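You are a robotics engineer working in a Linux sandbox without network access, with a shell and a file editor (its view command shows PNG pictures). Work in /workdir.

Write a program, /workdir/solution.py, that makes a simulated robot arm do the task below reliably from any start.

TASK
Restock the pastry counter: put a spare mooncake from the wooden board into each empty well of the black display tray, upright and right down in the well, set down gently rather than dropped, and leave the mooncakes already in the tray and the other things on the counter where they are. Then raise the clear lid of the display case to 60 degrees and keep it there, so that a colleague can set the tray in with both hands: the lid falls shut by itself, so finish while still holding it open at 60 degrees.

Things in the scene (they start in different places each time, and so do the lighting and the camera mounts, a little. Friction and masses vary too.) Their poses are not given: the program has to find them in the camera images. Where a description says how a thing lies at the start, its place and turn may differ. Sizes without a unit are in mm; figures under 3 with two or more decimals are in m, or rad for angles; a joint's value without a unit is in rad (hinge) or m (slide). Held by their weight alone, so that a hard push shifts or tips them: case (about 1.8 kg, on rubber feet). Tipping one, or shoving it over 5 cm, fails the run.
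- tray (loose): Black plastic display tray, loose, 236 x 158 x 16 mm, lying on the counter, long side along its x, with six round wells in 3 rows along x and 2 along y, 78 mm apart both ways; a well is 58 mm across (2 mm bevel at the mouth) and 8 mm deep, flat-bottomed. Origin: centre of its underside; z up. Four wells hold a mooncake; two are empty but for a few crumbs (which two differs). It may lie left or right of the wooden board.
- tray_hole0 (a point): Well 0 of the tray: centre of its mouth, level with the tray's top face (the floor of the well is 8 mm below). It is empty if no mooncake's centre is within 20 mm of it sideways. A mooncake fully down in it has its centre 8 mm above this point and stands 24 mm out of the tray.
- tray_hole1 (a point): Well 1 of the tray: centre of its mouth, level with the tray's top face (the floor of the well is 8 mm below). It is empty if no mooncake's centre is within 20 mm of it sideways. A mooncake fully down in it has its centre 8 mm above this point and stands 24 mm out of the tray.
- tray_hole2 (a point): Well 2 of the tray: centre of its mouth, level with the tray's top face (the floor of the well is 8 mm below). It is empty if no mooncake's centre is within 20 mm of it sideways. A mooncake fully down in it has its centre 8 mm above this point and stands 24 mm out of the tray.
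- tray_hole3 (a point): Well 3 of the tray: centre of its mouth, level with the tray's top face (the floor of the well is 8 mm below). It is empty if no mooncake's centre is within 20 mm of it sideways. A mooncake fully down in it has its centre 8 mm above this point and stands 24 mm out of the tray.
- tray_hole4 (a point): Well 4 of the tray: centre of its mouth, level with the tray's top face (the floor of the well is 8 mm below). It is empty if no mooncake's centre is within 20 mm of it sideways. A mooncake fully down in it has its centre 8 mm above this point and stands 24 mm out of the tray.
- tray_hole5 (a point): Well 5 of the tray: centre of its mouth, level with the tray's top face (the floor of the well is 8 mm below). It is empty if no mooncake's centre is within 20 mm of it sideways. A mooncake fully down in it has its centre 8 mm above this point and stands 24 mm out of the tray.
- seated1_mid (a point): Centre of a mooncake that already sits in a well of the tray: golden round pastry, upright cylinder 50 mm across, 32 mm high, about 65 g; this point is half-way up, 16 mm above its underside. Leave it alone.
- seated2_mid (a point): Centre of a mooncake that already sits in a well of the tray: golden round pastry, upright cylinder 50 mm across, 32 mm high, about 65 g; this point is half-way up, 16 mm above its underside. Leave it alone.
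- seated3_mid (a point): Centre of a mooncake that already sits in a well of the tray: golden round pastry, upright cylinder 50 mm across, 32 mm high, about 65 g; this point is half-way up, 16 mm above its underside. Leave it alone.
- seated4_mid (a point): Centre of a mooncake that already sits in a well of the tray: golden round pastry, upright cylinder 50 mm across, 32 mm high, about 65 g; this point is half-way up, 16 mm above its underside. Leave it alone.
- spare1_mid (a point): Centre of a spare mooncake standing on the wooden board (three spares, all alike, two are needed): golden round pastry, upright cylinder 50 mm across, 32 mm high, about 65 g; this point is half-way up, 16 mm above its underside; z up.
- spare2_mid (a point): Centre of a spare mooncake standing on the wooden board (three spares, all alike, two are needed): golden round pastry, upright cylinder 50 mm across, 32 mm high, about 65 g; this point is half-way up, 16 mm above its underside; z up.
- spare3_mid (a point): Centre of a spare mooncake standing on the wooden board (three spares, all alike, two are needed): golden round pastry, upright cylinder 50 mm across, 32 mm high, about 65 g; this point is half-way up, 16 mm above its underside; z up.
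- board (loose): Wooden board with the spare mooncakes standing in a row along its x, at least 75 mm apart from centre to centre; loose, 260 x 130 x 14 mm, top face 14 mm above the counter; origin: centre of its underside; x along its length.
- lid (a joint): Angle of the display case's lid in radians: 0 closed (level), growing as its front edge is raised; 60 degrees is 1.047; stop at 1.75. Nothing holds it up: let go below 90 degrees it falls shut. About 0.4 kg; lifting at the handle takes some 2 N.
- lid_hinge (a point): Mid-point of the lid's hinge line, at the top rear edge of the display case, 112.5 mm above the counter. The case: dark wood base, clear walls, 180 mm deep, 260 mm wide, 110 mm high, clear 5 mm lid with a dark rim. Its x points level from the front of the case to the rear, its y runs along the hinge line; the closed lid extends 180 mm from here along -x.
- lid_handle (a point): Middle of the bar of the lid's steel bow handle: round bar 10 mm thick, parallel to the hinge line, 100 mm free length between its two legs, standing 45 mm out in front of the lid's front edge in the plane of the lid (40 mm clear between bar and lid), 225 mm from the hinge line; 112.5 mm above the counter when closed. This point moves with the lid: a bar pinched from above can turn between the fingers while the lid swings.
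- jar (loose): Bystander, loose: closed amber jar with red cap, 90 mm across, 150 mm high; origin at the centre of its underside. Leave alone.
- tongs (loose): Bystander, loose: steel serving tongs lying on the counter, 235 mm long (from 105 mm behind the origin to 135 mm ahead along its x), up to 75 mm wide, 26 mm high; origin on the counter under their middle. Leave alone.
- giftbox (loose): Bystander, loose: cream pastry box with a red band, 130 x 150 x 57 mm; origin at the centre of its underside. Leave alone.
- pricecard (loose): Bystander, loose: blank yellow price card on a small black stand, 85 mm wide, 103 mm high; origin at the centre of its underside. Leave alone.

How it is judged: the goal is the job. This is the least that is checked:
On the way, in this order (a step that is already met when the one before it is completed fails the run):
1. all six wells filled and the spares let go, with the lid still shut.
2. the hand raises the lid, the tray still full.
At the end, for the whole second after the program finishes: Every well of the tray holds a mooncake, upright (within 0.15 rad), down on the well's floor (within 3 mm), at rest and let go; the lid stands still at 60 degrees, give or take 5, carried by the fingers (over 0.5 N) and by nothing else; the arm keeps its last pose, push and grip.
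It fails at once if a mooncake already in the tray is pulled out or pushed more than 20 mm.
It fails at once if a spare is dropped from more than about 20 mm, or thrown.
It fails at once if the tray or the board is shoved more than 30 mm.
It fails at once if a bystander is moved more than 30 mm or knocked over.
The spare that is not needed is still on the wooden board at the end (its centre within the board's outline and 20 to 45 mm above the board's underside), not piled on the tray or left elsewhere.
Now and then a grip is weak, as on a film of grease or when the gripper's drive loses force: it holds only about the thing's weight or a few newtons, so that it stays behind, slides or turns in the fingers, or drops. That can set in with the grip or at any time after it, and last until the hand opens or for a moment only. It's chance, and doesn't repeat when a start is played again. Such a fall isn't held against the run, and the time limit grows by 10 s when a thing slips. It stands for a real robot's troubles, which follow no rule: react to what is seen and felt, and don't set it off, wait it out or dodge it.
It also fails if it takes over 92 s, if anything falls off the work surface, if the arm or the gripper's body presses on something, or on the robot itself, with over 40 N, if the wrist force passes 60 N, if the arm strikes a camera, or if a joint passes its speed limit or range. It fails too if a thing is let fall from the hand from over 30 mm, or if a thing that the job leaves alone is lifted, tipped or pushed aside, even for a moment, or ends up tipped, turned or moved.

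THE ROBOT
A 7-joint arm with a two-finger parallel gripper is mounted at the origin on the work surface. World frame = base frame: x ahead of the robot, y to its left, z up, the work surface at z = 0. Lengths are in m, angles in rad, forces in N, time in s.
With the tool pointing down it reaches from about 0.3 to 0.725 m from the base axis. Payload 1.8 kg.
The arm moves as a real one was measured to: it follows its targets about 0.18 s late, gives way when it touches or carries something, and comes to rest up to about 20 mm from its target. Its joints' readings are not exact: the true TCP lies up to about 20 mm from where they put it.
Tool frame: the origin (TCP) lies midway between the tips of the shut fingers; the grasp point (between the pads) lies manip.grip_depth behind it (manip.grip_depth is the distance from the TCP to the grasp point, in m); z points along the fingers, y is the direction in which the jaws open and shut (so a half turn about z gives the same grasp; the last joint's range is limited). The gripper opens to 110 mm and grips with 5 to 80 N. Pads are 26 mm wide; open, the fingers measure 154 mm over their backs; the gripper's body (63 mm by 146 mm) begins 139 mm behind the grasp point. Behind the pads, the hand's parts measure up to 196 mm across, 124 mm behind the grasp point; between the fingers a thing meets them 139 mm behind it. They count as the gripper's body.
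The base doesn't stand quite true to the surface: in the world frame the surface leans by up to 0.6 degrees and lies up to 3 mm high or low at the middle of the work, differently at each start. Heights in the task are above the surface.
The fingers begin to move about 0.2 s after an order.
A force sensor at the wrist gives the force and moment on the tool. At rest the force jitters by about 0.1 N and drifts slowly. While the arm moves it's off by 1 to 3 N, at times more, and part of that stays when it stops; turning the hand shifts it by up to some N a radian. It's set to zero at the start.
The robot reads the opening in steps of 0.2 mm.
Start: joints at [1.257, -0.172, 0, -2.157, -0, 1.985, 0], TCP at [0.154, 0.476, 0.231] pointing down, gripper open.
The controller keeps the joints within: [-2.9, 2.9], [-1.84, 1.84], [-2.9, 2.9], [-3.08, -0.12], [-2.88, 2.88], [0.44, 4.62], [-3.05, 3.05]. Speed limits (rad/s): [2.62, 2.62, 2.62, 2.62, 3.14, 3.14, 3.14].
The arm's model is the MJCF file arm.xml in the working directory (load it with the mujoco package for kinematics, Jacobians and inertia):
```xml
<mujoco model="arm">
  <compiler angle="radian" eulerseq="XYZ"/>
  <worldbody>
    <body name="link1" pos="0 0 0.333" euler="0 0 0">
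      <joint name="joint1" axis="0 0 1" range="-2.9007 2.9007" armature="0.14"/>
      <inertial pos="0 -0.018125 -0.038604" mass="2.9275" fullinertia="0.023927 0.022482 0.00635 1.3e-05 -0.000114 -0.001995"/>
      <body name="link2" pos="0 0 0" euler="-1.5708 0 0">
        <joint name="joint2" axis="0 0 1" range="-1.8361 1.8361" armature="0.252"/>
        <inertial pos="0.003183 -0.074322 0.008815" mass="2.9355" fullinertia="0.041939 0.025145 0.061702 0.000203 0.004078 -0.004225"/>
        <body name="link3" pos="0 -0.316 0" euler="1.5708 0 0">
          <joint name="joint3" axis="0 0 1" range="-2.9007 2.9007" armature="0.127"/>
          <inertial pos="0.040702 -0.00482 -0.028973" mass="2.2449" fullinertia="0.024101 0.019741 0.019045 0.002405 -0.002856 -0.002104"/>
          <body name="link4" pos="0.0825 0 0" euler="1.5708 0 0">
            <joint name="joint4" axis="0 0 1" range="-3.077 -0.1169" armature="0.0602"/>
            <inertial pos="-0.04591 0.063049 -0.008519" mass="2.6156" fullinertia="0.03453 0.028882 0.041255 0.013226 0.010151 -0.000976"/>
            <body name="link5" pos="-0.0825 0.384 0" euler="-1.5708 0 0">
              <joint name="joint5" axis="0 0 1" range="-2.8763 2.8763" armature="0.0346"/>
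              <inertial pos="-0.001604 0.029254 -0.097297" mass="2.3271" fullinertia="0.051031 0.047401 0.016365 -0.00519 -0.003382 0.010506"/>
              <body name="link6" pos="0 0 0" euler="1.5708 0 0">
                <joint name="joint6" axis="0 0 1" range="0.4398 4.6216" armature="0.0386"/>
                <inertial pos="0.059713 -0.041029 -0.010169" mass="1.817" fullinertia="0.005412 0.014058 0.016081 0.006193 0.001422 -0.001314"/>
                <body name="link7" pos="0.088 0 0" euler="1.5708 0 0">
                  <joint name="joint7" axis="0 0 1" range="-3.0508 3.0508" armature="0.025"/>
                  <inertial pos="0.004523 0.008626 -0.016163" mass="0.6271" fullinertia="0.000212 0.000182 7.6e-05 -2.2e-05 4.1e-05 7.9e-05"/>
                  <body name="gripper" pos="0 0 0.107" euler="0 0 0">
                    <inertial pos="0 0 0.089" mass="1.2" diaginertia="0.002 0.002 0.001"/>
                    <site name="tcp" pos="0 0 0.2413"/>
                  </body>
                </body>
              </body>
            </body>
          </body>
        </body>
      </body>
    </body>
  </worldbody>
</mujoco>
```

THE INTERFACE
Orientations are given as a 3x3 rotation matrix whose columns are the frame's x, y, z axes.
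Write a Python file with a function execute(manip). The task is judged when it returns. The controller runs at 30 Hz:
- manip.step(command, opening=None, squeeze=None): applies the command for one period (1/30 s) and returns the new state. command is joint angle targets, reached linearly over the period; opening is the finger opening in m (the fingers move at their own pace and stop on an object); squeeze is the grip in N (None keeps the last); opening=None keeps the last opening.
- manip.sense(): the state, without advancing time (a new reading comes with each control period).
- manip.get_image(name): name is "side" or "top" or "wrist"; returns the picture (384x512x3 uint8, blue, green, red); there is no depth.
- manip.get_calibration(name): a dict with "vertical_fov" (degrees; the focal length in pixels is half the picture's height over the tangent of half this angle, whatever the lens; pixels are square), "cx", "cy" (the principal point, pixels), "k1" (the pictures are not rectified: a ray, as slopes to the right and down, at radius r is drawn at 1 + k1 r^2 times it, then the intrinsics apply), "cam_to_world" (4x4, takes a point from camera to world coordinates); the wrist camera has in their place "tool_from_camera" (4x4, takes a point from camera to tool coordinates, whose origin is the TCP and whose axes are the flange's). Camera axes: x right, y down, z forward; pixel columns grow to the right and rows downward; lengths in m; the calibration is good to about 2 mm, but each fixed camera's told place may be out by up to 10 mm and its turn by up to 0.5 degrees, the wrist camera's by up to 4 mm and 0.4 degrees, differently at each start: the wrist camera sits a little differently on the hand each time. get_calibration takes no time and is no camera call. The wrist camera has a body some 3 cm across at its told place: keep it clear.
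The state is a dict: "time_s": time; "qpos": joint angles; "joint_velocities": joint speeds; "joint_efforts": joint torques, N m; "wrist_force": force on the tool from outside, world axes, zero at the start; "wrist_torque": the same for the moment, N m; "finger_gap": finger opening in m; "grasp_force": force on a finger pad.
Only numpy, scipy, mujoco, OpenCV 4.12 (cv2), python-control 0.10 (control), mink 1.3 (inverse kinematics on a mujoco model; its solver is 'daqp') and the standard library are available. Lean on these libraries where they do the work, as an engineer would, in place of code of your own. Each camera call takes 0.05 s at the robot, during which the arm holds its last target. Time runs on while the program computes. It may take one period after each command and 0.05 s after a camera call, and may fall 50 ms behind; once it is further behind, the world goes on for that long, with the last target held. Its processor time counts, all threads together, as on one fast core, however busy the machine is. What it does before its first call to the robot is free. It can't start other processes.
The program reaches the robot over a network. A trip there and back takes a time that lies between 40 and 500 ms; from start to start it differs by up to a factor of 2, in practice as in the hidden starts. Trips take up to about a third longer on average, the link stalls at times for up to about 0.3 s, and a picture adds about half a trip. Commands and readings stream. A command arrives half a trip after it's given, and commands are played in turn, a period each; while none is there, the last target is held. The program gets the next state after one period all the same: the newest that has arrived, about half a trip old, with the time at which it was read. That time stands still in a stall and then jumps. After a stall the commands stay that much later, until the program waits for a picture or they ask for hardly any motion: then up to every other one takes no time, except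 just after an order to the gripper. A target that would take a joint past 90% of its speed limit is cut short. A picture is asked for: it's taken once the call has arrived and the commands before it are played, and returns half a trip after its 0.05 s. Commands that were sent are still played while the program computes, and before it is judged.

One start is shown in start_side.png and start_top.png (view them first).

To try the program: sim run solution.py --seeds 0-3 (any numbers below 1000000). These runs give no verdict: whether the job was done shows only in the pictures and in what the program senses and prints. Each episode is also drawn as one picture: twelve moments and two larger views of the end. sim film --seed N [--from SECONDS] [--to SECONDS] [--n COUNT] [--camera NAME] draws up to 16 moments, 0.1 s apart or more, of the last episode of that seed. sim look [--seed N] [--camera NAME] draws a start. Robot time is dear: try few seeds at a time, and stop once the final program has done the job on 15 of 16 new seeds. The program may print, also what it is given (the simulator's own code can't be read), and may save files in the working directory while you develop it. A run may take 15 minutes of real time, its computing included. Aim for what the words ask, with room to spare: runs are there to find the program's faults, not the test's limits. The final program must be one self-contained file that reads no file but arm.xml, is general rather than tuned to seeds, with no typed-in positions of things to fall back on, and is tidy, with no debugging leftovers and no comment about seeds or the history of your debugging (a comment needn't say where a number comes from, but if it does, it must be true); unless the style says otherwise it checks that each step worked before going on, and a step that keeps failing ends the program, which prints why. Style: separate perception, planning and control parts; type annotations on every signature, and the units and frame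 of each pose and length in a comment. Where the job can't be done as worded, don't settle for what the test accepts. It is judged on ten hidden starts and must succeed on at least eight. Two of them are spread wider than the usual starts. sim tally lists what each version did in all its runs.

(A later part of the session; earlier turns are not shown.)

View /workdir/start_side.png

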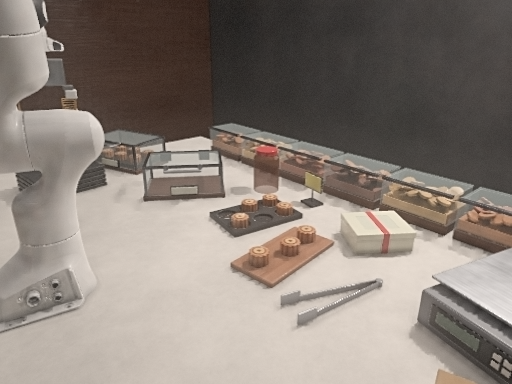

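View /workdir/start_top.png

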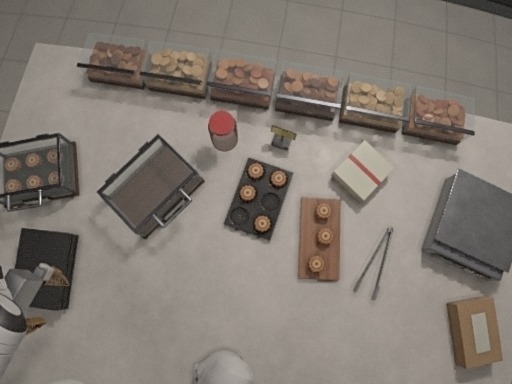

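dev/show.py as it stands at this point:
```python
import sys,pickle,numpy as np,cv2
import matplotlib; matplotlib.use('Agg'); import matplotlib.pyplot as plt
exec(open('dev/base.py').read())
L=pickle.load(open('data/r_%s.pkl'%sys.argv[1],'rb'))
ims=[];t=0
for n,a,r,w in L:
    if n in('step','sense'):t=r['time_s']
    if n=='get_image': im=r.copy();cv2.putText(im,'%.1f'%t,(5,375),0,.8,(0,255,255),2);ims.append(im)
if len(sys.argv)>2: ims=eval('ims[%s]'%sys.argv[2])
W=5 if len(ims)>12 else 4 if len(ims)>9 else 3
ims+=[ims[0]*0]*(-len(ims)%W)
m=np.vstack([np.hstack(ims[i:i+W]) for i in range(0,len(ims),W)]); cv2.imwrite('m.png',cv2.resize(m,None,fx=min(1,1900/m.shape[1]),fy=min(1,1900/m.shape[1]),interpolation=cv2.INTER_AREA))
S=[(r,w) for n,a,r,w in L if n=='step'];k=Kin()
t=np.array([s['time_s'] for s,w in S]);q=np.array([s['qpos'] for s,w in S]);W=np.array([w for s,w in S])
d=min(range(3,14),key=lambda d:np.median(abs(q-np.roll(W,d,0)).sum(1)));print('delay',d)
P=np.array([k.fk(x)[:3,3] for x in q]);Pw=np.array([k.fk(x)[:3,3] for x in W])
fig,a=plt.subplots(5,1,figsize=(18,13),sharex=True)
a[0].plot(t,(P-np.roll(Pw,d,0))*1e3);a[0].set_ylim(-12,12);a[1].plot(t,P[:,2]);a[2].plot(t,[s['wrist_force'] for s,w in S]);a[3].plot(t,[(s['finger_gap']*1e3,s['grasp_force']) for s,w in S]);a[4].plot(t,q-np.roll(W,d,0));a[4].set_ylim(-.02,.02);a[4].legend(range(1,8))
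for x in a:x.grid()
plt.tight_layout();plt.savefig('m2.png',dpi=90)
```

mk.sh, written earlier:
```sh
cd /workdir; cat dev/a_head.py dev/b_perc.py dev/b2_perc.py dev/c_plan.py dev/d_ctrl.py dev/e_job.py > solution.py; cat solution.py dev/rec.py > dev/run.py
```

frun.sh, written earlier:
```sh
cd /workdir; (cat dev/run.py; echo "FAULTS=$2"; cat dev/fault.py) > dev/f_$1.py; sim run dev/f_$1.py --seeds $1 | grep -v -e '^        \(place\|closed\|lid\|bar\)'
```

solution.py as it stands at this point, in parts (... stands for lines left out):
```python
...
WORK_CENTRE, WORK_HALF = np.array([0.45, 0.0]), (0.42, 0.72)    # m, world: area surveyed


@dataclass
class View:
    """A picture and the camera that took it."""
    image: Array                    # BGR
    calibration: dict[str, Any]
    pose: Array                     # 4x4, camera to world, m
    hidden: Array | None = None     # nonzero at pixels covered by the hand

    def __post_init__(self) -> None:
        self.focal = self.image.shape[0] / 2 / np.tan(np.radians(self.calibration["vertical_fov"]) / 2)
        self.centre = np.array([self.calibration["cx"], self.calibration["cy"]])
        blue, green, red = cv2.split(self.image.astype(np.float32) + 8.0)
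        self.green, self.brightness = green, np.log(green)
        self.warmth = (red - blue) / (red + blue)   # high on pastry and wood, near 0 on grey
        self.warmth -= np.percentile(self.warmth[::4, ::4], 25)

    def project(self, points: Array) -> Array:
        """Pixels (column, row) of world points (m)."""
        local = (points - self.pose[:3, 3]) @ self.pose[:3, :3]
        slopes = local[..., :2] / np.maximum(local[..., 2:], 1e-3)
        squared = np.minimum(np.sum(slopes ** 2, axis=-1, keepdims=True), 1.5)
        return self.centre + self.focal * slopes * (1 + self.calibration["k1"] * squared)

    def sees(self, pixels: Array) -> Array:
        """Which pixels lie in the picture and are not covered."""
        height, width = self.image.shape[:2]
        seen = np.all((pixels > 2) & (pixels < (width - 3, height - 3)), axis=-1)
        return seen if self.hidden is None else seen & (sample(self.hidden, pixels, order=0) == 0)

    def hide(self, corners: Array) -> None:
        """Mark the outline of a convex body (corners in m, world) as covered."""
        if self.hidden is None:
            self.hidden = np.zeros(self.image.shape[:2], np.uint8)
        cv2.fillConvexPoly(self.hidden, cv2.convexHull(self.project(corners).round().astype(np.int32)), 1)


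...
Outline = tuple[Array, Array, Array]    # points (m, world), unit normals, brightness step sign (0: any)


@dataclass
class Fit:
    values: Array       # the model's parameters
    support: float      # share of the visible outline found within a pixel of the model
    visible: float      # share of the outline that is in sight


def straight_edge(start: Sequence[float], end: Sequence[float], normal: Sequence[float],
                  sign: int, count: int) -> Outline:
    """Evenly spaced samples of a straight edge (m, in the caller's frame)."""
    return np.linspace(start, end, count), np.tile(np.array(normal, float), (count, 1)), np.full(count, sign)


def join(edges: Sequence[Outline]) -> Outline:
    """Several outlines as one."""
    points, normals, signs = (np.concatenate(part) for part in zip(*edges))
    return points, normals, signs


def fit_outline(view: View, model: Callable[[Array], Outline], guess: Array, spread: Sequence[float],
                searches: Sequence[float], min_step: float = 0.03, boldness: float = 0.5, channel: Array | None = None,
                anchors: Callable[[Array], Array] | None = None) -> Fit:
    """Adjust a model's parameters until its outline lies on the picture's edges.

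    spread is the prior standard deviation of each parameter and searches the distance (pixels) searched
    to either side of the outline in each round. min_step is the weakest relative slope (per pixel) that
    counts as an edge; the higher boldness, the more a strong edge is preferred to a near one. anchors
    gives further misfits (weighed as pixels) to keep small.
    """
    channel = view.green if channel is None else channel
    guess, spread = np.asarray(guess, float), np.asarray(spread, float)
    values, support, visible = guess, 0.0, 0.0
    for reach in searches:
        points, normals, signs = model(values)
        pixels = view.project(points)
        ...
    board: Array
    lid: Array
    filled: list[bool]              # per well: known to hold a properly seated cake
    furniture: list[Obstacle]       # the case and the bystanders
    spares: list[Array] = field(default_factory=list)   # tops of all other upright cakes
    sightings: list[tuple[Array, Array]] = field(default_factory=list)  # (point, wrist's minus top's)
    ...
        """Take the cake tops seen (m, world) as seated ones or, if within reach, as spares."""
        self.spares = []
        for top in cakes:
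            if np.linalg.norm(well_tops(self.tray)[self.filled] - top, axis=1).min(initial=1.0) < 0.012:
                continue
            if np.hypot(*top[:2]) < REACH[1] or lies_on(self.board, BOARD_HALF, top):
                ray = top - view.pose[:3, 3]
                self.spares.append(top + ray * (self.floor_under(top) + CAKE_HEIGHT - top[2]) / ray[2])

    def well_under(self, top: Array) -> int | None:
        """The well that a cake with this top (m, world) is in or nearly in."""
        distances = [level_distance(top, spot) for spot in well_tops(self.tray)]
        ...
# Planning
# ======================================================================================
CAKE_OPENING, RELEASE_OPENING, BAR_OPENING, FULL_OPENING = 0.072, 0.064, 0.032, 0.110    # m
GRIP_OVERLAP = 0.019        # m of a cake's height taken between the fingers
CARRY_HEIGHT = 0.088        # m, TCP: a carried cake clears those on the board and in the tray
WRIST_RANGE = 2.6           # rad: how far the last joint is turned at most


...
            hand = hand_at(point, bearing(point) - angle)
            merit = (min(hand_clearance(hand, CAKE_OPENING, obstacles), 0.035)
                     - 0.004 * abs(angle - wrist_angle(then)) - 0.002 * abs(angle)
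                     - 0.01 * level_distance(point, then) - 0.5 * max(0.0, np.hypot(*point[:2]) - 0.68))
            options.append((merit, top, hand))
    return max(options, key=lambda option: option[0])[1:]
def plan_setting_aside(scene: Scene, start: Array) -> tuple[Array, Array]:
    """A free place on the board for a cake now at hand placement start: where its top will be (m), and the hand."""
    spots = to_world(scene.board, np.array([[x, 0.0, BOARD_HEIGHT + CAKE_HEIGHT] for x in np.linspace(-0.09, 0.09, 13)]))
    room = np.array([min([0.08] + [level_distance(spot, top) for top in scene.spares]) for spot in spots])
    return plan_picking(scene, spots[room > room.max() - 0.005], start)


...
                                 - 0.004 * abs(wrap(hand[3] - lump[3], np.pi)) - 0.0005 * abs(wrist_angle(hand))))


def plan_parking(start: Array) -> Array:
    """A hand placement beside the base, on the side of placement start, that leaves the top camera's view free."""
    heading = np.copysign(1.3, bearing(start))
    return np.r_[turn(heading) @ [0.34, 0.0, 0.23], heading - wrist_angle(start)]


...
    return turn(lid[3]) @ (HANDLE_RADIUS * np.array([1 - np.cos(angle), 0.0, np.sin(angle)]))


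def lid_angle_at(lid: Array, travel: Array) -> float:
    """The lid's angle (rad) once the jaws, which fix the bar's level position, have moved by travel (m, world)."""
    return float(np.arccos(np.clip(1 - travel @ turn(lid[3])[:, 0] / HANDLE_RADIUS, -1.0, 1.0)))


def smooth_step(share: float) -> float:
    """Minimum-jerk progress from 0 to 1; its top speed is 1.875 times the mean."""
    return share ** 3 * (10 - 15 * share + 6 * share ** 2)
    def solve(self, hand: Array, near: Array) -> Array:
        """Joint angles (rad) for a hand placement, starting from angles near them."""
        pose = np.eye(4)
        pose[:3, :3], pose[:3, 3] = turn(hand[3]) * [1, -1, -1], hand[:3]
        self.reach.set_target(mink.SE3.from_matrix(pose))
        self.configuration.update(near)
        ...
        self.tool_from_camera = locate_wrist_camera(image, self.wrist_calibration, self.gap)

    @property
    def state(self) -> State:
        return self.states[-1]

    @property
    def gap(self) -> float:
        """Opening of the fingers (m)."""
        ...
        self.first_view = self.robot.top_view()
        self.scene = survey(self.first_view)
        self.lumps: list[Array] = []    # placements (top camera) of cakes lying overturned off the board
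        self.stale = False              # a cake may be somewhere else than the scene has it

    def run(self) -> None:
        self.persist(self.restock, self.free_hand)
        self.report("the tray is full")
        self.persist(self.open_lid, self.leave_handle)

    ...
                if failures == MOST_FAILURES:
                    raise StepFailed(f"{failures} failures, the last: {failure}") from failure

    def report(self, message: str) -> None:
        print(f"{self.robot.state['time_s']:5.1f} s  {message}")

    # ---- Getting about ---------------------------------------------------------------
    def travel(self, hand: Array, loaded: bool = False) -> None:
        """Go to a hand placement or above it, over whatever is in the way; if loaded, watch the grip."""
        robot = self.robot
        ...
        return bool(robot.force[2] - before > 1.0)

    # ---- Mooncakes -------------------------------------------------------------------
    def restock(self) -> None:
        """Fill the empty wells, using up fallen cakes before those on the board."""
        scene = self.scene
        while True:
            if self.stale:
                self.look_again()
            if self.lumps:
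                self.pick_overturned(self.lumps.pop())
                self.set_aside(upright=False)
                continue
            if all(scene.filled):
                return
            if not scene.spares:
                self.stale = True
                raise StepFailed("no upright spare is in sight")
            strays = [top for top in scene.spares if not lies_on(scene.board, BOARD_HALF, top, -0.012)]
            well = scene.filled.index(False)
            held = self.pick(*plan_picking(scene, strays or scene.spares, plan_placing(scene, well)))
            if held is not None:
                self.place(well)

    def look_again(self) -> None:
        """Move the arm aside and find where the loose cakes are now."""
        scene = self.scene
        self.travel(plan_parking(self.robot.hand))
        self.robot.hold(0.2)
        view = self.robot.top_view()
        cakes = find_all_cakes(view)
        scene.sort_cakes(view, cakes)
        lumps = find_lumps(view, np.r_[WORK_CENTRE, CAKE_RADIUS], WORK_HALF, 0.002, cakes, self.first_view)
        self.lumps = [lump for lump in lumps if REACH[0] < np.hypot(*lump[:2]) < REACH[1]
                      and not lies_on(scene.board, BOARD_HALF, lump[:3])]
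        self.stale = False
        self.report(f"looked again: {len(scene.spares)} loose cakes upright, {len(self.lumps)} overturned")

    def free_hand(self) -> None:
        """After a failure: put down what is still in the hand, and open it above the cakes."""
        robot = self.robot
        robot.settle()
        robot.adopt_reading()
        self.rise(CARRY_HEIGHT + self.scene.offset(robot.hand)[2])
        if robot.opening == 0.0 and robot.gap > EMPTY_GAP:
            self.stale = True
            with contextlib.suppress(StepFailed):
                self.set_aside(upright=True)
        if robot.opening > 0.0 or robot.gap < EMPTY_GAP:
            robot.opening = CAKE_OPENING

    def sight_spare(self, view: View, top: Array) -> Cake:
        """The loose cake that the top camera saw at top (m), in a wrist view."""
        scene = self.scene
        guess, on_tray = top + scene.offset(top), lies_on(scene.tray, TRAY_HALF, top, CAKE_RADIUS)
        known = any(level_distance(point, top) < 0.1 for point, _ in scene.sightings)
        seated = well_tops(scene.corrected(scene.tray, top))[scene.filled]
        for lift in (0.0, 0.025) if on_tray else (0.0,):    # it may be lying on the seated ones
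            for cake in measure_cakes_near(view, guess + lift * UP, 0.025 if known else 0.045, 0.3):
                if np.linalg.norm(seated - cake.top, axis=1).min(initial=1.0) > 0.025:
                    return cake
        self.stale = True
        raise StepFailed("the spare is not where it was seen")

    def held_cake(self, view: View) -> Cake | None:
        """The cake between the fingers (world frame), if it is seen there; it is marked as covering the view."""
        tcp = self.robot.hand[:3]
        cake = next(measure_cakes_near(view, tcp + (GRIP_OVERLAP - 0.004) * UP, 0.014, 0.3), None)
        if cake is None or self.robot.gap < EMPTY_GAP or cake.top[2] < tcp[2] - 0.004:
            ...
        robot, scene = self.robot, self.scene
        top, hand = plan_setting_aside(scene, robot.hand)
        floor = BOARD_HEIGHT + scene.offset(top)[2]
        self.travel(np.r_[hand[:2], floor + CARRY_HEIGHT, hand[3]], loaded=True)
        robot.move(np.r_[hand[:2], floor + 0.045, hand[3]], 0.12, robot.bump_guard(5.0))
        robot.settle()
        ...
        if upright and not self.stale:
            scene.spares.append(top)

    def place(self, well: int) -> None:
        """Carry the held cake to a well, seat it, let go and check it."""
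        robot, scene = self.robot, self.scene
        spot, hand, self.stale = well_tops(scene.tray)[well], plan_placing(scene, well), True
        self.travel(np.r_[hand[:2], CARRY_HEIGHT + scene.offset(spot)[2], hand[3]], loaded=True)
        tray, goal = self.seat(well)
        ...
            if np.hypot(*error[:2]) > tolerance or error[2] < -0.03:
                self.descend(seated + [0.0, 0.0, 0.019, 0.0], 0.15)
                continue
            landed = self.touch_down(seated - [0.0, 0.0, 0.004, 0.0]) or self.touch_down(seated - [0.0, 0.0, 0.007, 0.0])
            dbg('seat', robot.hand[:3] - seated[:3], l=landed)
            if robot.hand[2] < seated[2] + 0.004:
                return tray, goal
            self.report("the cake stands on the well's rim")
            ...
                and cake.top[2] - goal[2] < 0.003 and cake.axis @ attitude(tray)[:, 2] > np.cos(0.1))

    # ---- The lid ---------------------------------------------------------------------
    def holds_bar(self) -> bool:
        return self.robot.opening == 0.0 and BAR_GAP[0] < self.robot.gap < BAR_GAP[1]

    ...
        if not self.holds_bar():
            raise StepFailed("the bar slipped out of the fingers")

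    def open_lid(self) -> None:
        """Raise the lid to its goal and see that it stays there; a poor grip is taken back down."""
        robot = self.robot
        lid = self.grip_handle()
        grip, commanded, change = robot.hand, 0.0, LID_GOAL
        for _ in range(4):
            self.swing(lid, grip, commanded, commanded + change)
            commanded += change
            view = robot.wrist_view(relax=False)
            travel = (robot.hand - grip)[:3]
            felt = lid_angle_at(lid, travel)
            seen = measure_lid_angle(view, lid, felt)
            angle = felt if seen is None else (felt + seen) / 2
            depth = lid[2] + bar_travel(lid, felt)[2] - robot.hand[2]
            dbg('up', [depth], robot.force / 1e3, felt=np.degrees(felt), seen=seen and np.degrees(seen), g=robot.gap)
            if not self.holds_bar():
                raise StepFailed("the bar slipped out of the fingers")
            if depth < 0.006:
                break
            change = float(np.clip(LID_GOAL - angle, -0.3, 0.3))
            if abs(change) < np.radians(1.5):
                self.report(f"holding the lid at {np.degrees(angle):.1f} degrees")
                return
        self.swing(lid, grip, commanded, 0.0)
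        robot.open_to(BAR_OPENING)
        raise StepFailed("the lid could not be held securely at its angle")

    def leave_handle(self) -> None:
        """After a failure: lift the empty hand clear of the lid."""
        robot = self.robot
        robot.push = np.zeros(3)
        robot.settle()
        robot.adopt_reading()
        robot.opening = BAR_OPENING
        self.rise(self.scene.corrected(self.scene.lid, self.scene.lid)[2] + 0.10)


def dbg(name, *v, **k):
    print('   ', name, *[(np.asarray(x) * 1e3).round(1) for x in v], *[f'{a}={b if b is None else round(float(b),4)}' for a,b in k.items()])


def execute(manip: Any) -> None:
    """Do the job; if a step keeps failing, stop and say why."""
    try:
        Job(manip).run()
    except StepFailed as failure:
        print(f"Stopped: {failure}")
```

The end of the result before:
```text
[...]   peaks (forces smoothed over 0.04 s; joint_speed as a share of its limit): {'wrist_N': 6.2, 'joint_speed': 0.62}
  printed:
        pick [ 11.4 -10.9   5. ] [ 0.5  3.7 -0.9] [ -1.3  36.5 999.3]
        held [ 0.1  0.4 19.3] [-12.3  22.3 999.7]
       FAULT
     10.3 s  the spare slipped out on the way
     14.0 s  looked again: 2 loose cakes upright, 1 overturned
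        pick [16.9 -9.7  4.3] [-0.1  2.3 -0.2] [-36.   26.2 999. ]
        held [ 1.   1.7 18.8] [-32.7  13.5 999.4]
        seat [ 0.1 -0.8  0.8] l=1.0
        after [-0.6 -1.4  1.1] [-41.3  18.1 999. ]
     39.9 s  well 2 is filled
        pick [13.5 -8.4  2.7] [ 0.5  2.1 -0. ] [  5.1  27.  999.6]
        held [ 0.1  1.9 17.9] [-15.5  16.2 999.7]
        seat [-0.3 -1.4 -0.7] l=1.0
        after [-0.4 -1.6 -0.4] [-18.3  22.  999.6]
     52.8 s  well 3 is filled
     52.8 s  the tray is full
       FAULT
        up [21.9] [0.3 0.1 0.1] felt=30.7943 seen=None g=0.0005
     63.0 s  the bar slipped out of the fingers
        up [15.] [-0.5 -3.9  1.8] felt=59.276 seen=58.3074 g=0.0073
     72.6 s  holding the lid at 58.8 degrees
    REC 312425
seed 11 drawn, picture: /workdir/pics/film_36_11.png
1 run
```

View /workdir/pics/film_36_11.png

```bash
cd /workdir; python dev/show.py 312425 4:10
```

View /workdir/m.png

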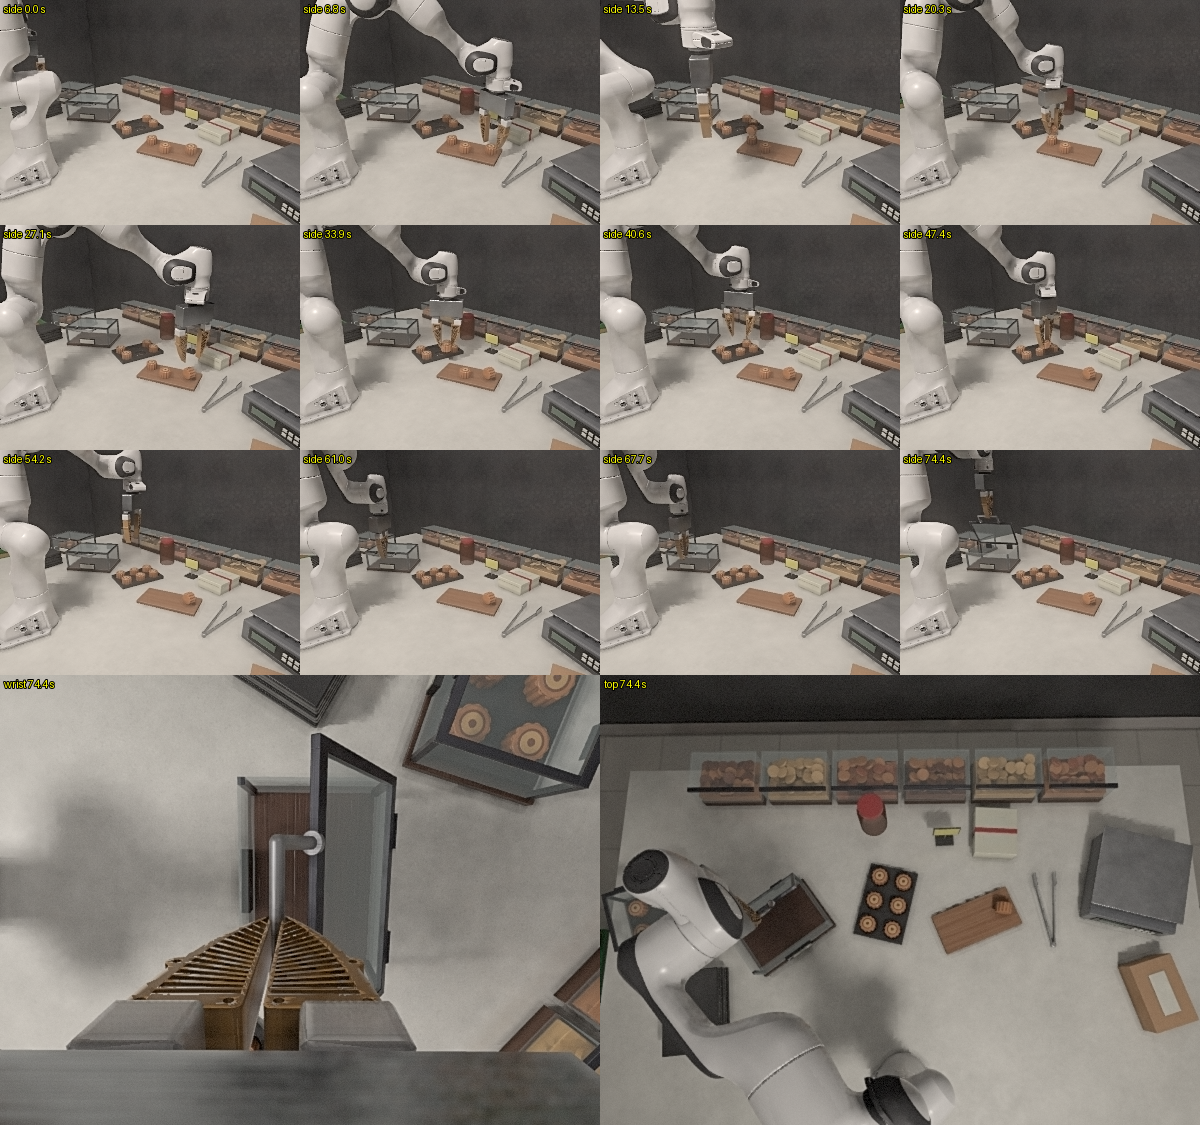

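```text
delay 6
```

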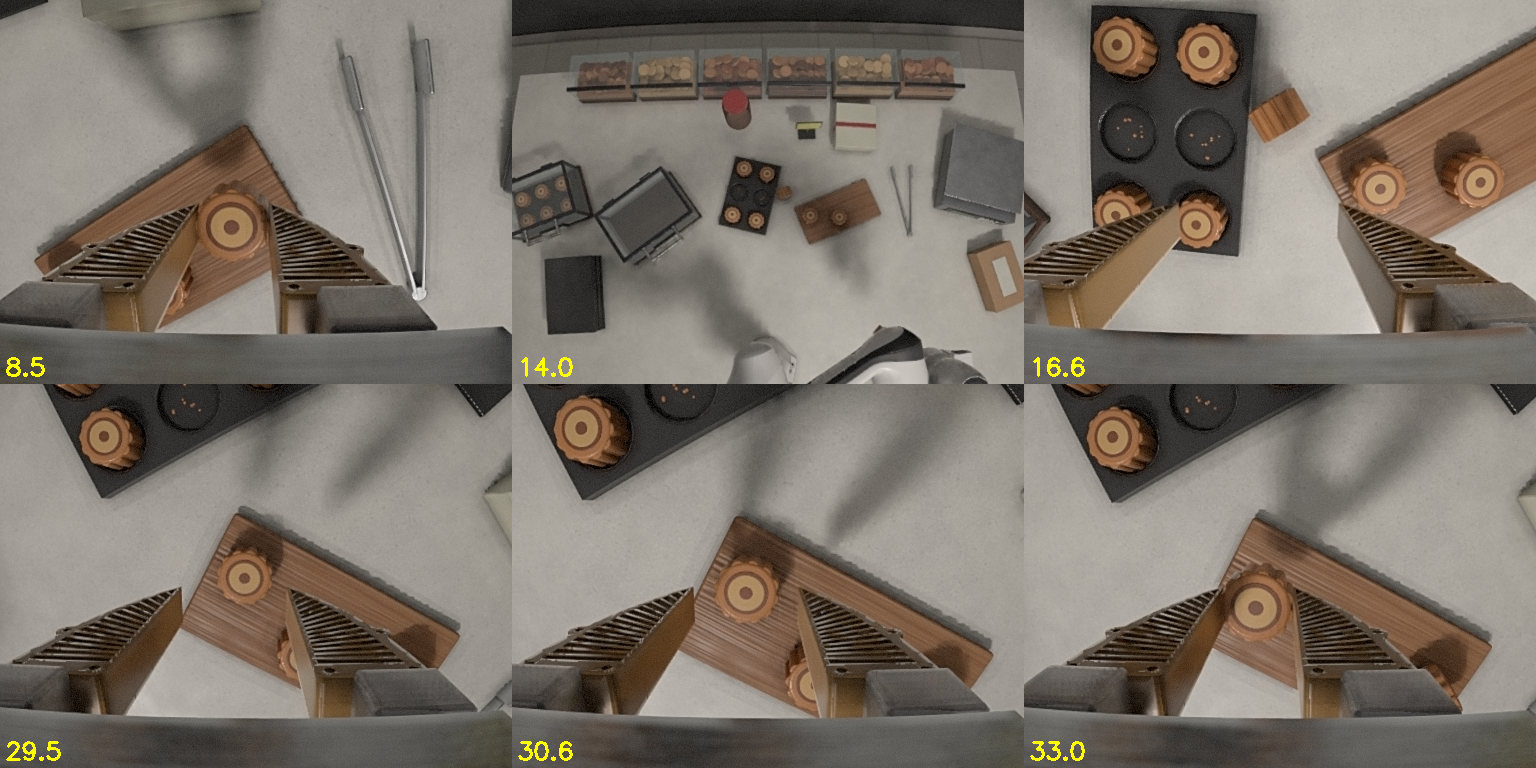

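```bash
cd /workdir; python - <<'E'
s=open('dev/c_plan.py').read()
s=s.replace('''def plan_parking(start: Array) -> Array:
    """A hand placement beside the base, on the side of placement start, that leaves the top camera's view free."""
    heading = np.copysign(1.3, bearing(start))
''','''def plan_parking(start: Array, toward: Array) -> Array:
    """Where the hand, now at start, leaves the top camera's view free: beside the base, on the side of toward (m)."""
    heading = np.copysign(1.3, bearing(toward))
''')
a=s.index("def lid_angle_at"); b=s.index("def smooth_step")
s=s[:a]+'''@dataclass
class LidSwing:
    """The arc of a hand that has pinched the bar of the shut lid."""
    lid: Array      # the shut lid's placement
    grip: Array     # the hand's placement when it closed

    @property
    def depth(self) -> float:
        """How far (m) behind the fingertips the bar was pinched."""
        return float(self.lid[2] - self.grip[2])

    def hand(self, angle: float) -> Array:
        """Hand placement for a lid angle (rad); where the arc ends far out, the wrist leans toward the base."""
        beyond = np.hypot(*(self.lid[:3] + bar_travel(self.lid, LID_GOAL))[:2]) - EASY_REACH
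        lean = -np.clip(beyond / 0.3, 0.0, 0.3) * angle / LID_GOAL * turn(self.lid[3])[:, 1]
        tcp = self.grip[:3] + bar_travel(self.lid, angle) + self.depth * (UP - Rotation.from_rotvec(lean).apply(UP))
        return np.r_[tcp, self.grip[3], lean[:2]]

    def tangent(self, angle: float) -> Array:
        """Direction (world) in which the bar rises at a lid angle (rad)."""
        return turn(self.lid[3]) @ [np.sin(angle), 0.0, np.cos(angle)]

    def state(self, tool_pose: Array) -> tuple[float, float]:
        """The lid's angle (rad) and the bar's depth behind the fingertips (m) for a tool-to-world pose (m).

        The bar can slide along the fingers but not across them, so its level travel gives the angle.
        """
        tcp, fingers = tool_pose[:3, 3], tool_pose[:3, 2]
        travel = (tcp - self.depth * fingers - self.grip[:3]) @ turn(self.lid[3])[:, 0]
        angle = float(np.arccos(np.clip(1 - travel / HANDLE_RADIUS, -1.0, 1.0)))
        return angle, float((tcp - self.lid[:3] - bar_travel(self.lid, angle)) @ fingers)


'''+s[b:]
s=s.replace('''WRIST_RANGE = 2.6 ''','''EASY_REACH = 0.68           # m from the base axis: beyond it the arm is nearly stretched
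WRIST_RANGE = 2.6 ''').replace("np.hypot(*point[:2]) - 0.68)","np.hypot(*point[:2]) - EASY_REACH)")
s=s.replace('''    room = np.array([min([0.08] + [level_distance(spot, top) for top in scene.spares]) for spot in spots])
    return plan_picking(scene, spots[room > room.max() - 0.005], start)''','''    obstacles = scene.obstacles(scene.board)
    room = np.min([thing.clearance(spots + scene.offset(scene.board)) for thing in obstacles], axis=0).clip(max=0.05)
    return plan_picking(scene, spots[room > room.max() - 0.005], start)''')
s=s.replace('''GRIP_OVERLAP = 0.019        # m of a cake's height taken between the fingers
''','''GRIP_OVERLAP = 0.019        # m of a cake's height taken between the fingers
LOWEST_TIP = 0.019          # m above the counter: the fingertips stay clear of the tray and the board
''')
open('dev/c_plan.py','w').write(s)

s=open('dev/d_ctrl.py').read()
s=s.replace("turn(hand[3]) * [1, -1, -1], hand[:3]","attitude(hand) * [1, -1, -1], hand[:3]")
s=s.replace('''    @property
    def state(self) -> State:
''','''    @property
    def state(self) -> State:
        """The newest reading."""
''')
open('dev/d_ctrl.py','w').write(s)

s=open('dev/b2_perc.py').read()
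s=s.replace("min(initial=1.0) < 0.012:","min(initial=1.0) < 0.016:")
s=s.replace('''    def well_under''','''    def strays(self) -> list[Array]:
        """Tops (m, world) of the loose upright cakes that are not well on the board."""
        return [top for top in self.spares if not lies_on(self.board, BOARD_HALF, top, -0.012)]

    def forget(self, top: Array) -> None:
        """Strike the cake with this top (m, world) off the spares."""
        self.spares = [other for other in self.spares if other is not top]

    def well_under''')
s=s.replace("# the case and the bystanders","# the case, the bystanders and whatever else is to be avoided")
open('dev/b2_perc.py','w').write(s)

s=open('dev/e_job.py').read()
s=s.replace('''        self.stale = False              # a cake may be somewhere else than the scene has it
''','''        self.stale = False              # a cake may be somewhere else than the scene has it
        self.disturbed = False          # a cake has been lost and found, so the counter needs a last look
''')
s=s.replace('''    def run(self) -> None:
''','''    def run(self) -> None:
        """Do the whole job."""
''').replace('''    def report(self, message: str) -> None:
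''','''    def report(self, message: str) -> None:
        """Print a line of progress."""
''')
a=s.index("    def travel("); b=s.index("    def rise(")
s=s[:a]+'''    def travel(self, hand: Array, opening: float | None) -> None:
        """Go to a hand placement or above it, over whatever is in the way.

        The fingers take opening (m) once they are clear; None means that they hold a cake, which is watched.
        """
        robot, loaded = self.robot, opening is None
        start = robot.placement_of(robot.joints)
        height = travel_height(start, hand, max(robot.gap, opening or 0.0), self.scene.obstacles(hand), loaded)
        if start[2] < height - 0.008:
            self.rise(height)
        robot.opening = opening or 0.0
        if not robot.move(np.r_[hand[:2], height, hand[3]], 0.3 if loaded else 0.5, lambda: loaded and robot.gap < EMPTY_GAP):
            raise StepFailed("the spare slipped out on the way")

'''+s[b:]
a=s.index("    def restock("); b=s.index("    def held_cake(")
s=s[:a]+'''    def restock(self) -> None:
        """Fill the empty wells, using up fallen cakes first, and leave no cake lying about."""
        scene = self.scene
        for _ in range(12):
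            if self.stale:
                self.look_again()
            if self.lumps:
                self.pick_overturned(self.lumps.pop())
                self.set_aside(upright=False)
            elif not all(scene.filled):
                if not scene.spares:
                    self.stale = True
                    raise StepFailed("no upright spare is in sight")
                well = scene.filled.index(False)
                if self.pick(*plan_picking(scene, scene.strays() or scene.spares, plan_placing(scene, well))):
                    self.place(well)
            elif scene.strays():
                if self.pick(*plan_picking(scene, scene.strays(), self.robot.hand)):
                    self.set_aside(upright=True)
            elif self.disturbed:
                self.stale = True
            else:
                return
        raise StepFailed("the cakes do not stay where they are put")

    def look_again(self) -> None:
        """Move the arm aside and find where the loose cakes are now."""
        robot, scene = self.robot, self.scene
        self.travel(plan_parking(robot.hand, scene.lid if all(scene.filled) else robot.hand), CAKE_OPENING)
        robot.settle(0.1)
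        view = robot.top_view()
        cakes = find_all_cakes(view)
        scene.sort_cakes(view, cakes)
        known = [*cakes, *well_tops(scene.tray)[scene.filled]]
        lumps = find_lumps(view, np.r_[WORK_CENTRE, CAKE_RADIUS], WORK_HALF, 0.002, known, self.first_view)
        self.lumps = [lump for lump in lumps if REACH[0] < np.hypot(*lump[:2]) < REACH[1]
                      and not lies_on(scene.board, BOARD_HALF, lump[:3])]
        self.stale, self.disturbed = False, not all(scene.filled)
        self.report(f"looked again: {len(scene.spares)} loose cakes upright, {len(self.lumps)} overturned off the board")

    def free_hand(self) -> None:
        """After a failure: lift the hand above the cakes and put down what is still in it."""
        robot = self.robot
        robot.settle()
        robot.adopt_reading()
        self.rise(CARRY_HEIGHT + self.scene.offset(robot.hand)[2])
        if robot.opening == 0.0 and robot.gap > EMPTY_GAP:
            self.stale = True
            with contextlib.suppress(StepFailed):   # it fell after all; the next look finds it
                self.set_aside(upright=True)

    def sight_spare(self, view: View, top: Array) -> Cake:
        """The loose cake that the top camera saw at top (m), in a wrist view."""
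        scene = self.scene
        known = any(level_distance(point, top) < 0.15 for point, _ in scene.sightings)
        seated = well_tops(scene.corrected(scene.tray, top))[scene.filled]
        for lift in (0.0, 0.025):   # a fallen one may be lying on others
            for cake in measure_cakes_near(view, top + scene.offset(top) + lift * UP, 0.025 if known else 0.045, 0.3):
                if np.linalg.norm(seated - cake.top, axis=1).min(initial=1.0) > 0.025:
                    return cake
        self.stale = True
        raise StepFailed("the spare is not where it was seen")

'''+s[b:]
a=s.index("    def pick("); b=s.index("    def place(")
s=s[:a]+'''    def pick(self, top: Array, hand: Array) -> bool:
        """Lift the cake seen at top (m) with a hand placed as planned; False if it proves to be seated in a well."""
        robot, scene = self.robot, self.scene
        self.travel(hand + [0.0, 0.0, 0.085, 0.0], CAKE_OPENING)
        view, well = robot.wrist_view(), scene.well_under(top)
        if well is not None and not scene.filled[well] and self.is_seated(view, well, scene.corrected(scene.tray, top), 0.044):
            scene.filled[well] = True
            scene.forget(top)
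            self.report(f"well {well} is filled")
            return False
        cake = self.sight_spare(view, top)
        self.descend(np.r_[cake.top + 0.016 * UP, hand[3]], 0.2)
        cake = next(measure_cakes_near(robot.wrist_view(), cake.top, 0.012, 0.3), cake)
        if not scene.sightings or abs((cake.top - top - scene.offset(top))[2]) < 0.008:
            scene.sightings.append((top, cake.top - top))
        point = (cake.top + cake.bottom) / 2 + (CAKE_HEIGHT / 2 - GRIP_OVERLAP) * UP
        point[2] = max(point[2], LOWEST_TIP + scene.offset(top)[2])
        dbg('pick', cake.top - top, cake.axis, point - cake.top)
        if abs(self.grasp(np.r_[point, hand[3]]) - 2 * CAKE_RADIUS) > 0.008:
            robot.open_to(CAKE_OPENING)
            raise StepFailed("the fingers did not close on the spare")
        self.rise(max(CARRY_HEIGHT + scene.offset(top)[2], cake.top[2] + 0.025))
        held = self.held_cake(robot.wrist_view())
        if robot.gap < EMPTY_GAP:
            raise StepFailed("the spare slipped and stayed behind")
        scene.forget(top)
        if held is not None: dbg('held', held.top - robot.hand[:3], held.axis)
        if held is None or held.tilt > 0.15 or held.top[2] < robot.hand[2] + 0.008:
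            raise StepFailed("the spare is askew or low in the fingers")
        return True

    def grasp(self, hand: Array) -> float:
        """Go down to a hand placement and shut the fingers; returns their gap (m).

        If the fingers land on something, their places are avoided from then on.
        """
        robot, scene = self.robot, self.scene
        bumped = robot.bump_guard(4.0)
        reached = robot.move(hand, 0.1, robot.bump_guard(7.0))
        robot.settle(0.1)
        if not reached or (bumped() and robot.hand[2] > hand[2] + 0.005):
            fingers = to_world(hand, np.array([[0.0, side * (robot.gap / 2 + 0.01), 0.0] for side in (-1, 1)]))
            scene.furniture += [Obstacle(np.r_[(point - scene.offset(point))[:2], 0.0, 0.0], (0.0, 0.0), 0.008, 0.04)
                                for point in fingers]
            raise StepFailed("the fingers met something on the way down")
        gap = robot.close(CAKE_SQUEEZE)
        robot.adopt_reading()
        return gap

    def pick_overturned(self, lump: Array) -> None:
        """Lift a cake that lies on its side or upside down at a top-camera placement."""
        robot, scene = self.robot, self.scene
        self.stale, rough = True, scene.corrected(lump, lump)
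        floor = scene.floor_under(lump[:3]) + scene.offset(lump)[2]
        spot = np.r_[rough[:2], floor + CAKE_RADIUS]
        hand = hand_at(spot + 0.09 * UP, bearing(spot))
        hand[:3] -= turn(hand[3]) @ (robot.tool_from_camera[:3, 3] * [1, -1, 0])    # the camera right above it
        self.travel(hand, FULL_OPENING)
        view = robot.wrist_view()
        upright = [measure_cake(view, top, 0.05) for top in find_cakes(view, spot, (0.11, 0.11), floor + CAKE_HEIGHT, 0.002)]
        seen = find_lumps(view, spot, (0.07, 0.07), 0.001, [cake.top for cake in upright if cake is not None])
        found = min((other for other in seen if level_distance(other, spot) < 0.025),
                    key=lambda other: level_distance(other, spot), default=rough)
        hand = plan_rescue(scene, np.r_[found[:2], floor + LOWEST_TIP, found[3]])
        self.travel(hand + [0.0, 0.0, 0.06, 0.0], CAKE_OPENING)
        if self.grasp(hand) < EMPTY_GAP:
            raise StepFailed("the fingers did not close on the overturned cake")
        self.rise(floor + CARRY_HEIGHT)

    def set_aside(self, upright: bool) -> None:
        """Put the held cake down on a free part of the board; if it is upright it is a spare again."""
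        robot, scene = self.robot, self.scene
        top, hand = plan_setting_aside(scene, robot.hand)
        floor, self.stale = BOARD_HEIGHT + scene.offset(top)[2], True
        self.travel(np.r_[hand[:2], floor + CARRY_HEIGHT - 0.01, hand[3]], None)
        robot.move(np.r_[hand[:2], floor + 0.04, hand[3]], 0.12, robot.bump_guard(5.0))
        robot.settle()
        self.touch_down(np.r_[hand[:2], floor + 0.003, hand[3]])
        self.stale = robot.gap < EMPTY_GAP
        robot.open_to(CAKE_OPENING)
        self.rise(floor + CARRY_HEIGHT - 0.01)
        if upright:
            scene.spares.append(top)
        elif not self.stale:
            scene.furniture.append(Obstacle(np.r_[top[:2], 0.0, 0.0], (0.0, 0.0), 0.03, BOARD_HEIGHT + 2 * CAKE_RADIUS))

'''+s[b:]
s=s.replace("hand[3]], loaded=True)","hand[3]], None)")
s=s.replace('''            landed = self.touch_down(seated - [0.0, 0.0, 0.004, 0.0]) or self.touch_down(seated - [0.0, 0.0, 0.007, 0.0])
            dbg('seat', robot.hand[:3] - seated[:3], l=landed)
''','''            if not self.touch_down(seated - [0.0, 0.0, 0.004, 0.0]):
                self.touch_down(seated - [0.0, 0.0, 0.007, 0.0])
            dbg('seat', robot.hand[:3] - seated[:3])
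''')
a=s.index("    def holds_bar("); b=s.index("def dbg(")
s=s[:a]+'''    def open_lid(self) -> None:
        """Raise the lid to its goal and see that it stays there; a poor grip is taken back down."""
        robot = self.robot
        swing = self.grip_handle()
        strained, commanded, change = robot.bump_guard(12.0), 0.0, LID_GOAL
        for _ in range(4):
            commanded = self.swing_lid(swing, commanded, commanded + change, strained)
            view = robot.wrist_view(relax=False)
            self.check_bar()
            felt, depth = swing.state(robot.tool_pose)
            seen = measure_lid_angle(view, swing.lid, felt)
            angle = felt if seen is None else (felt + seen) / 2
            dbg('up', [depth], robot.force / 1e3, felt=np.degrees(felt), seen=seen and np.degrees(seen), g=robot.gap)
            if depth < 0.006 or strained():
                break
            change = LID_GOAL - angle
            if abs(change) < np.radians(1.5):
                self.report(f"holding the lid at {np.degrees(angle):.1f} degrees")
                return
        self.swing_lid(swing, commanded, 0.0, lambda: False)
        robot.open_to(BAR_OPENING)
        raise StepFailed("the lid could not be held securely at its angle")

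    def grip_handle(self) -> LidSwing:
        """Pinch the bar of the shut lid from above."""
        robot, scene = self.robot, self.scene
        lid = scene.corrected(scene.lid, scene.lid)
        self.travel(plan_handle_grip(lid) + [0.0, 0.0, 0.10, 0.0], FULL_OPENING)
        view = robot.wrist_view()
        fit = measure_lid(view, find_lid_near(view, lid, lid[2] + np.linspace(-0.02, 0.02, 5), 0.002), (4, 2, 1.5), 0.02)
        dbg('lid1', fit.values - scene.lid, s=fit.support)
        scene.sightings.append((scene.lid[:3], (fit.values - scene.lid)[:3]))
        if fit.support < 0.5:
            raise StepFailed("the handle cannot be made out")
        lid, robot.opening = fit.values, BAR_OPENING
        self.descend(plan_handle_grip(lid) + [0.0, 0.0, 0.025, 0.0], 0.15)
        fit = measure_lid(robot.wrist_view(), lid, (5, 2, 1.5), 0.002)
        dbg('lid2', fit.values - lid, s=fit.support)
        if fit.support > 0.5 and level_distance(fit.values, lid) < 0.006:
            lid = fit.values
        # A little deeper than the grasp point: the bar rolls toward the tips as it turns.
        self.descend(plan_handle_grip(lid) - [0.0, 0.0, self.grip_depth + 0.005, 0.0], 0.1)
        gap = robot.close(BAR_SQUEEZE)
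        robot.settle(0.1)
        robot.adopt_reading()
        if not BAR_GAP[0] < gap < BAR_GAP[1]:
            robot.open_to(BAR_OPENING)
            raise StepFailed("the fingers did not close on the bar")
        return LidSwing(lid, robot.hand)

    def swing_lid(self, swing: LidSwing, start: float, end: float, strained: Callable[[], bool]) -> float:
        """Take the bar along its arc between two lid angles (rad); returns the last angle commanded."""
        robot, angle = self.robot, start

        def path(share: float) -> Array:
            nonlocal angle
            angle = start + share * (end - start)
            robot.push = LID_PUSH * min(1.0, angle / 0.02) * swing.tangent(angle)
            return swing.hand(angle)

        robot.follow(path, max(0.7, 3.5 * np.sqrt(abs(end - start))), lambda: robot.gap < BAR_GAP[0] or strained())
        robot.settle()
        self.check_bar()
        return angle

    def check_bar(self) -> None:
        """Fail if the shut fingers have lost the bar."""
        if self.robot.gap < BAR_GAP[0]:
            raise StepFailed("the bar slipped out of the fingers")

    def leave_handle(self) -> None:
        """After a failure: lift the empty hand clear of the lid."""
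        robot = self.robot
        robot.push = np.zeros(3)
        robot.settle()
        robot.adopt_reading()
        self.rise(self.scene.corrected(self.scene.lid, self.scene.lid)[2] + 0.10)


'''+s[b:]
open('dev/e_job.py','w').write(s)
E
sh dev/mk.sh; python -m pyflakes solution.py 2>/dev/null
sh dev/frun.sh 12 "[('seat',1,1),('swing_lid',1,25)]; EASY_REACH=.55" & sh dev/frun.sh 13 "[('place',2,40),('grasp',1,50)]"; wait
```

```text
seed 12: ran (56.79 s, 1.7 s of it while the program computed)
  peaks (forces smoothed over 0.04 s; joint_speed as a share of its limit): {'wrist_N': 7.86, 'joint_speed': 0.77}
  printed:
        pick [ 11.2 -17.3   8.5] [-39.9  11.5 999.1] [  0.6  -0.2 -19. ]
        held [-1.2  2.  18.6] [-25.5  19.9 999.5]
       FAULT
     12.2 s  the spare slipped over the tray
     16.0 s  looked again: 3 loose cakes upright, 0 overturned off the board
        after [-2.3  0.1 -0.1] [  0.9  52.2 998.6]
     18.7 s  well 1 is filled
        pick [  7.9 -17.9  10.5] [-24.9  48.1 998.5] [  0.4  -0.8 -19. ]
        held [-2.   2.3 18.5] [-31.7  46.4 998.4]
        seat [ 0.8 -0.6  1.2]
        after [-0.2  0.5  1.1] [-25.5  45.2 998.7]
     32.8 s  well 4 is filled
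     36.8 s  looked again: 1 loose cakes upright, 0 overturned off the board
     36.8 s  the tray is full
       FAULT
     45.0 s  the bar slipped out of the fingers
        up [16.9] [-2.6 -1.1  2.1] felt=59.5967 seen=58.8614 g=0.0073
     54.8 s  holding the lid at 59.2 degrees
    REC 304497
seed 12 drawn, picture: /workdir/pics/film_37_12.png
1 run
seed 13: ran (74.29 s, 1.69 s of it while the program computed)
  peaks (forces smoothed over 0.04 s; joint_speed as a share of its limit): {'wrist_N': 7.54, 'joint_speed': 0.66}
  printed:
        pick [  0.4 -15.6   6.6] [-17.3   1.2 999.8] [  0.3  -0.  -19. ]
       FAULT
      7.4 s  the spare slipped and stayed behind
        pick [ -7.8 -10.9   7.1] [-25.8  -4.9 999.7] [  0.4   0.1 -19. ]
        held [ 0.2  0.7 18.2] [-16.1   1.1 999.9]
        seat [-0.  -0.3  0.8]
        after [-0.8 -0.7  0.5] [  2.8  15.1 999.9]
     19.6 s  well 0 is filled
        pick [  0.1 -16.9   6.3] [-11.7   4.1 999.9] [  0.2  -0.1 -19. ]
        held [ 0.   0.4 19.4] [-31.3   5.1 999.5]
       FAULT
     29.4 s  the spare slipped over the tray
     32.6 s  looked again: 1 loose cakes upright, 1 overturned off the board
        pick [  0.1 -17.3   7.6] [-12.8   6.8 999.9] [  0.2  -0.1 -19. ]
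        held [ 0.   0.6 19.8] [-13.3  -9.3 999.9]
        seat [ 0.2 -0.2  0.8]
        after [-0.2 -0.9  0.8] [   2.5    2.  1000. ]
     57.5 s  well 2 is filled
     61.6 s  looked again: 0 loose cakes upright, 0 overturned off the board
     61.6 s  the tray is full
        up [17.9] [ 1.2 -2.7  1.7] felt=59.8892 seen=60.0424 g=0.0073
     72.3 s  holding the lid at 60.0 degrees
    REC 337293
seed 13 drawn, picture: /workdir/pics/film_38_13.png
1 run
```

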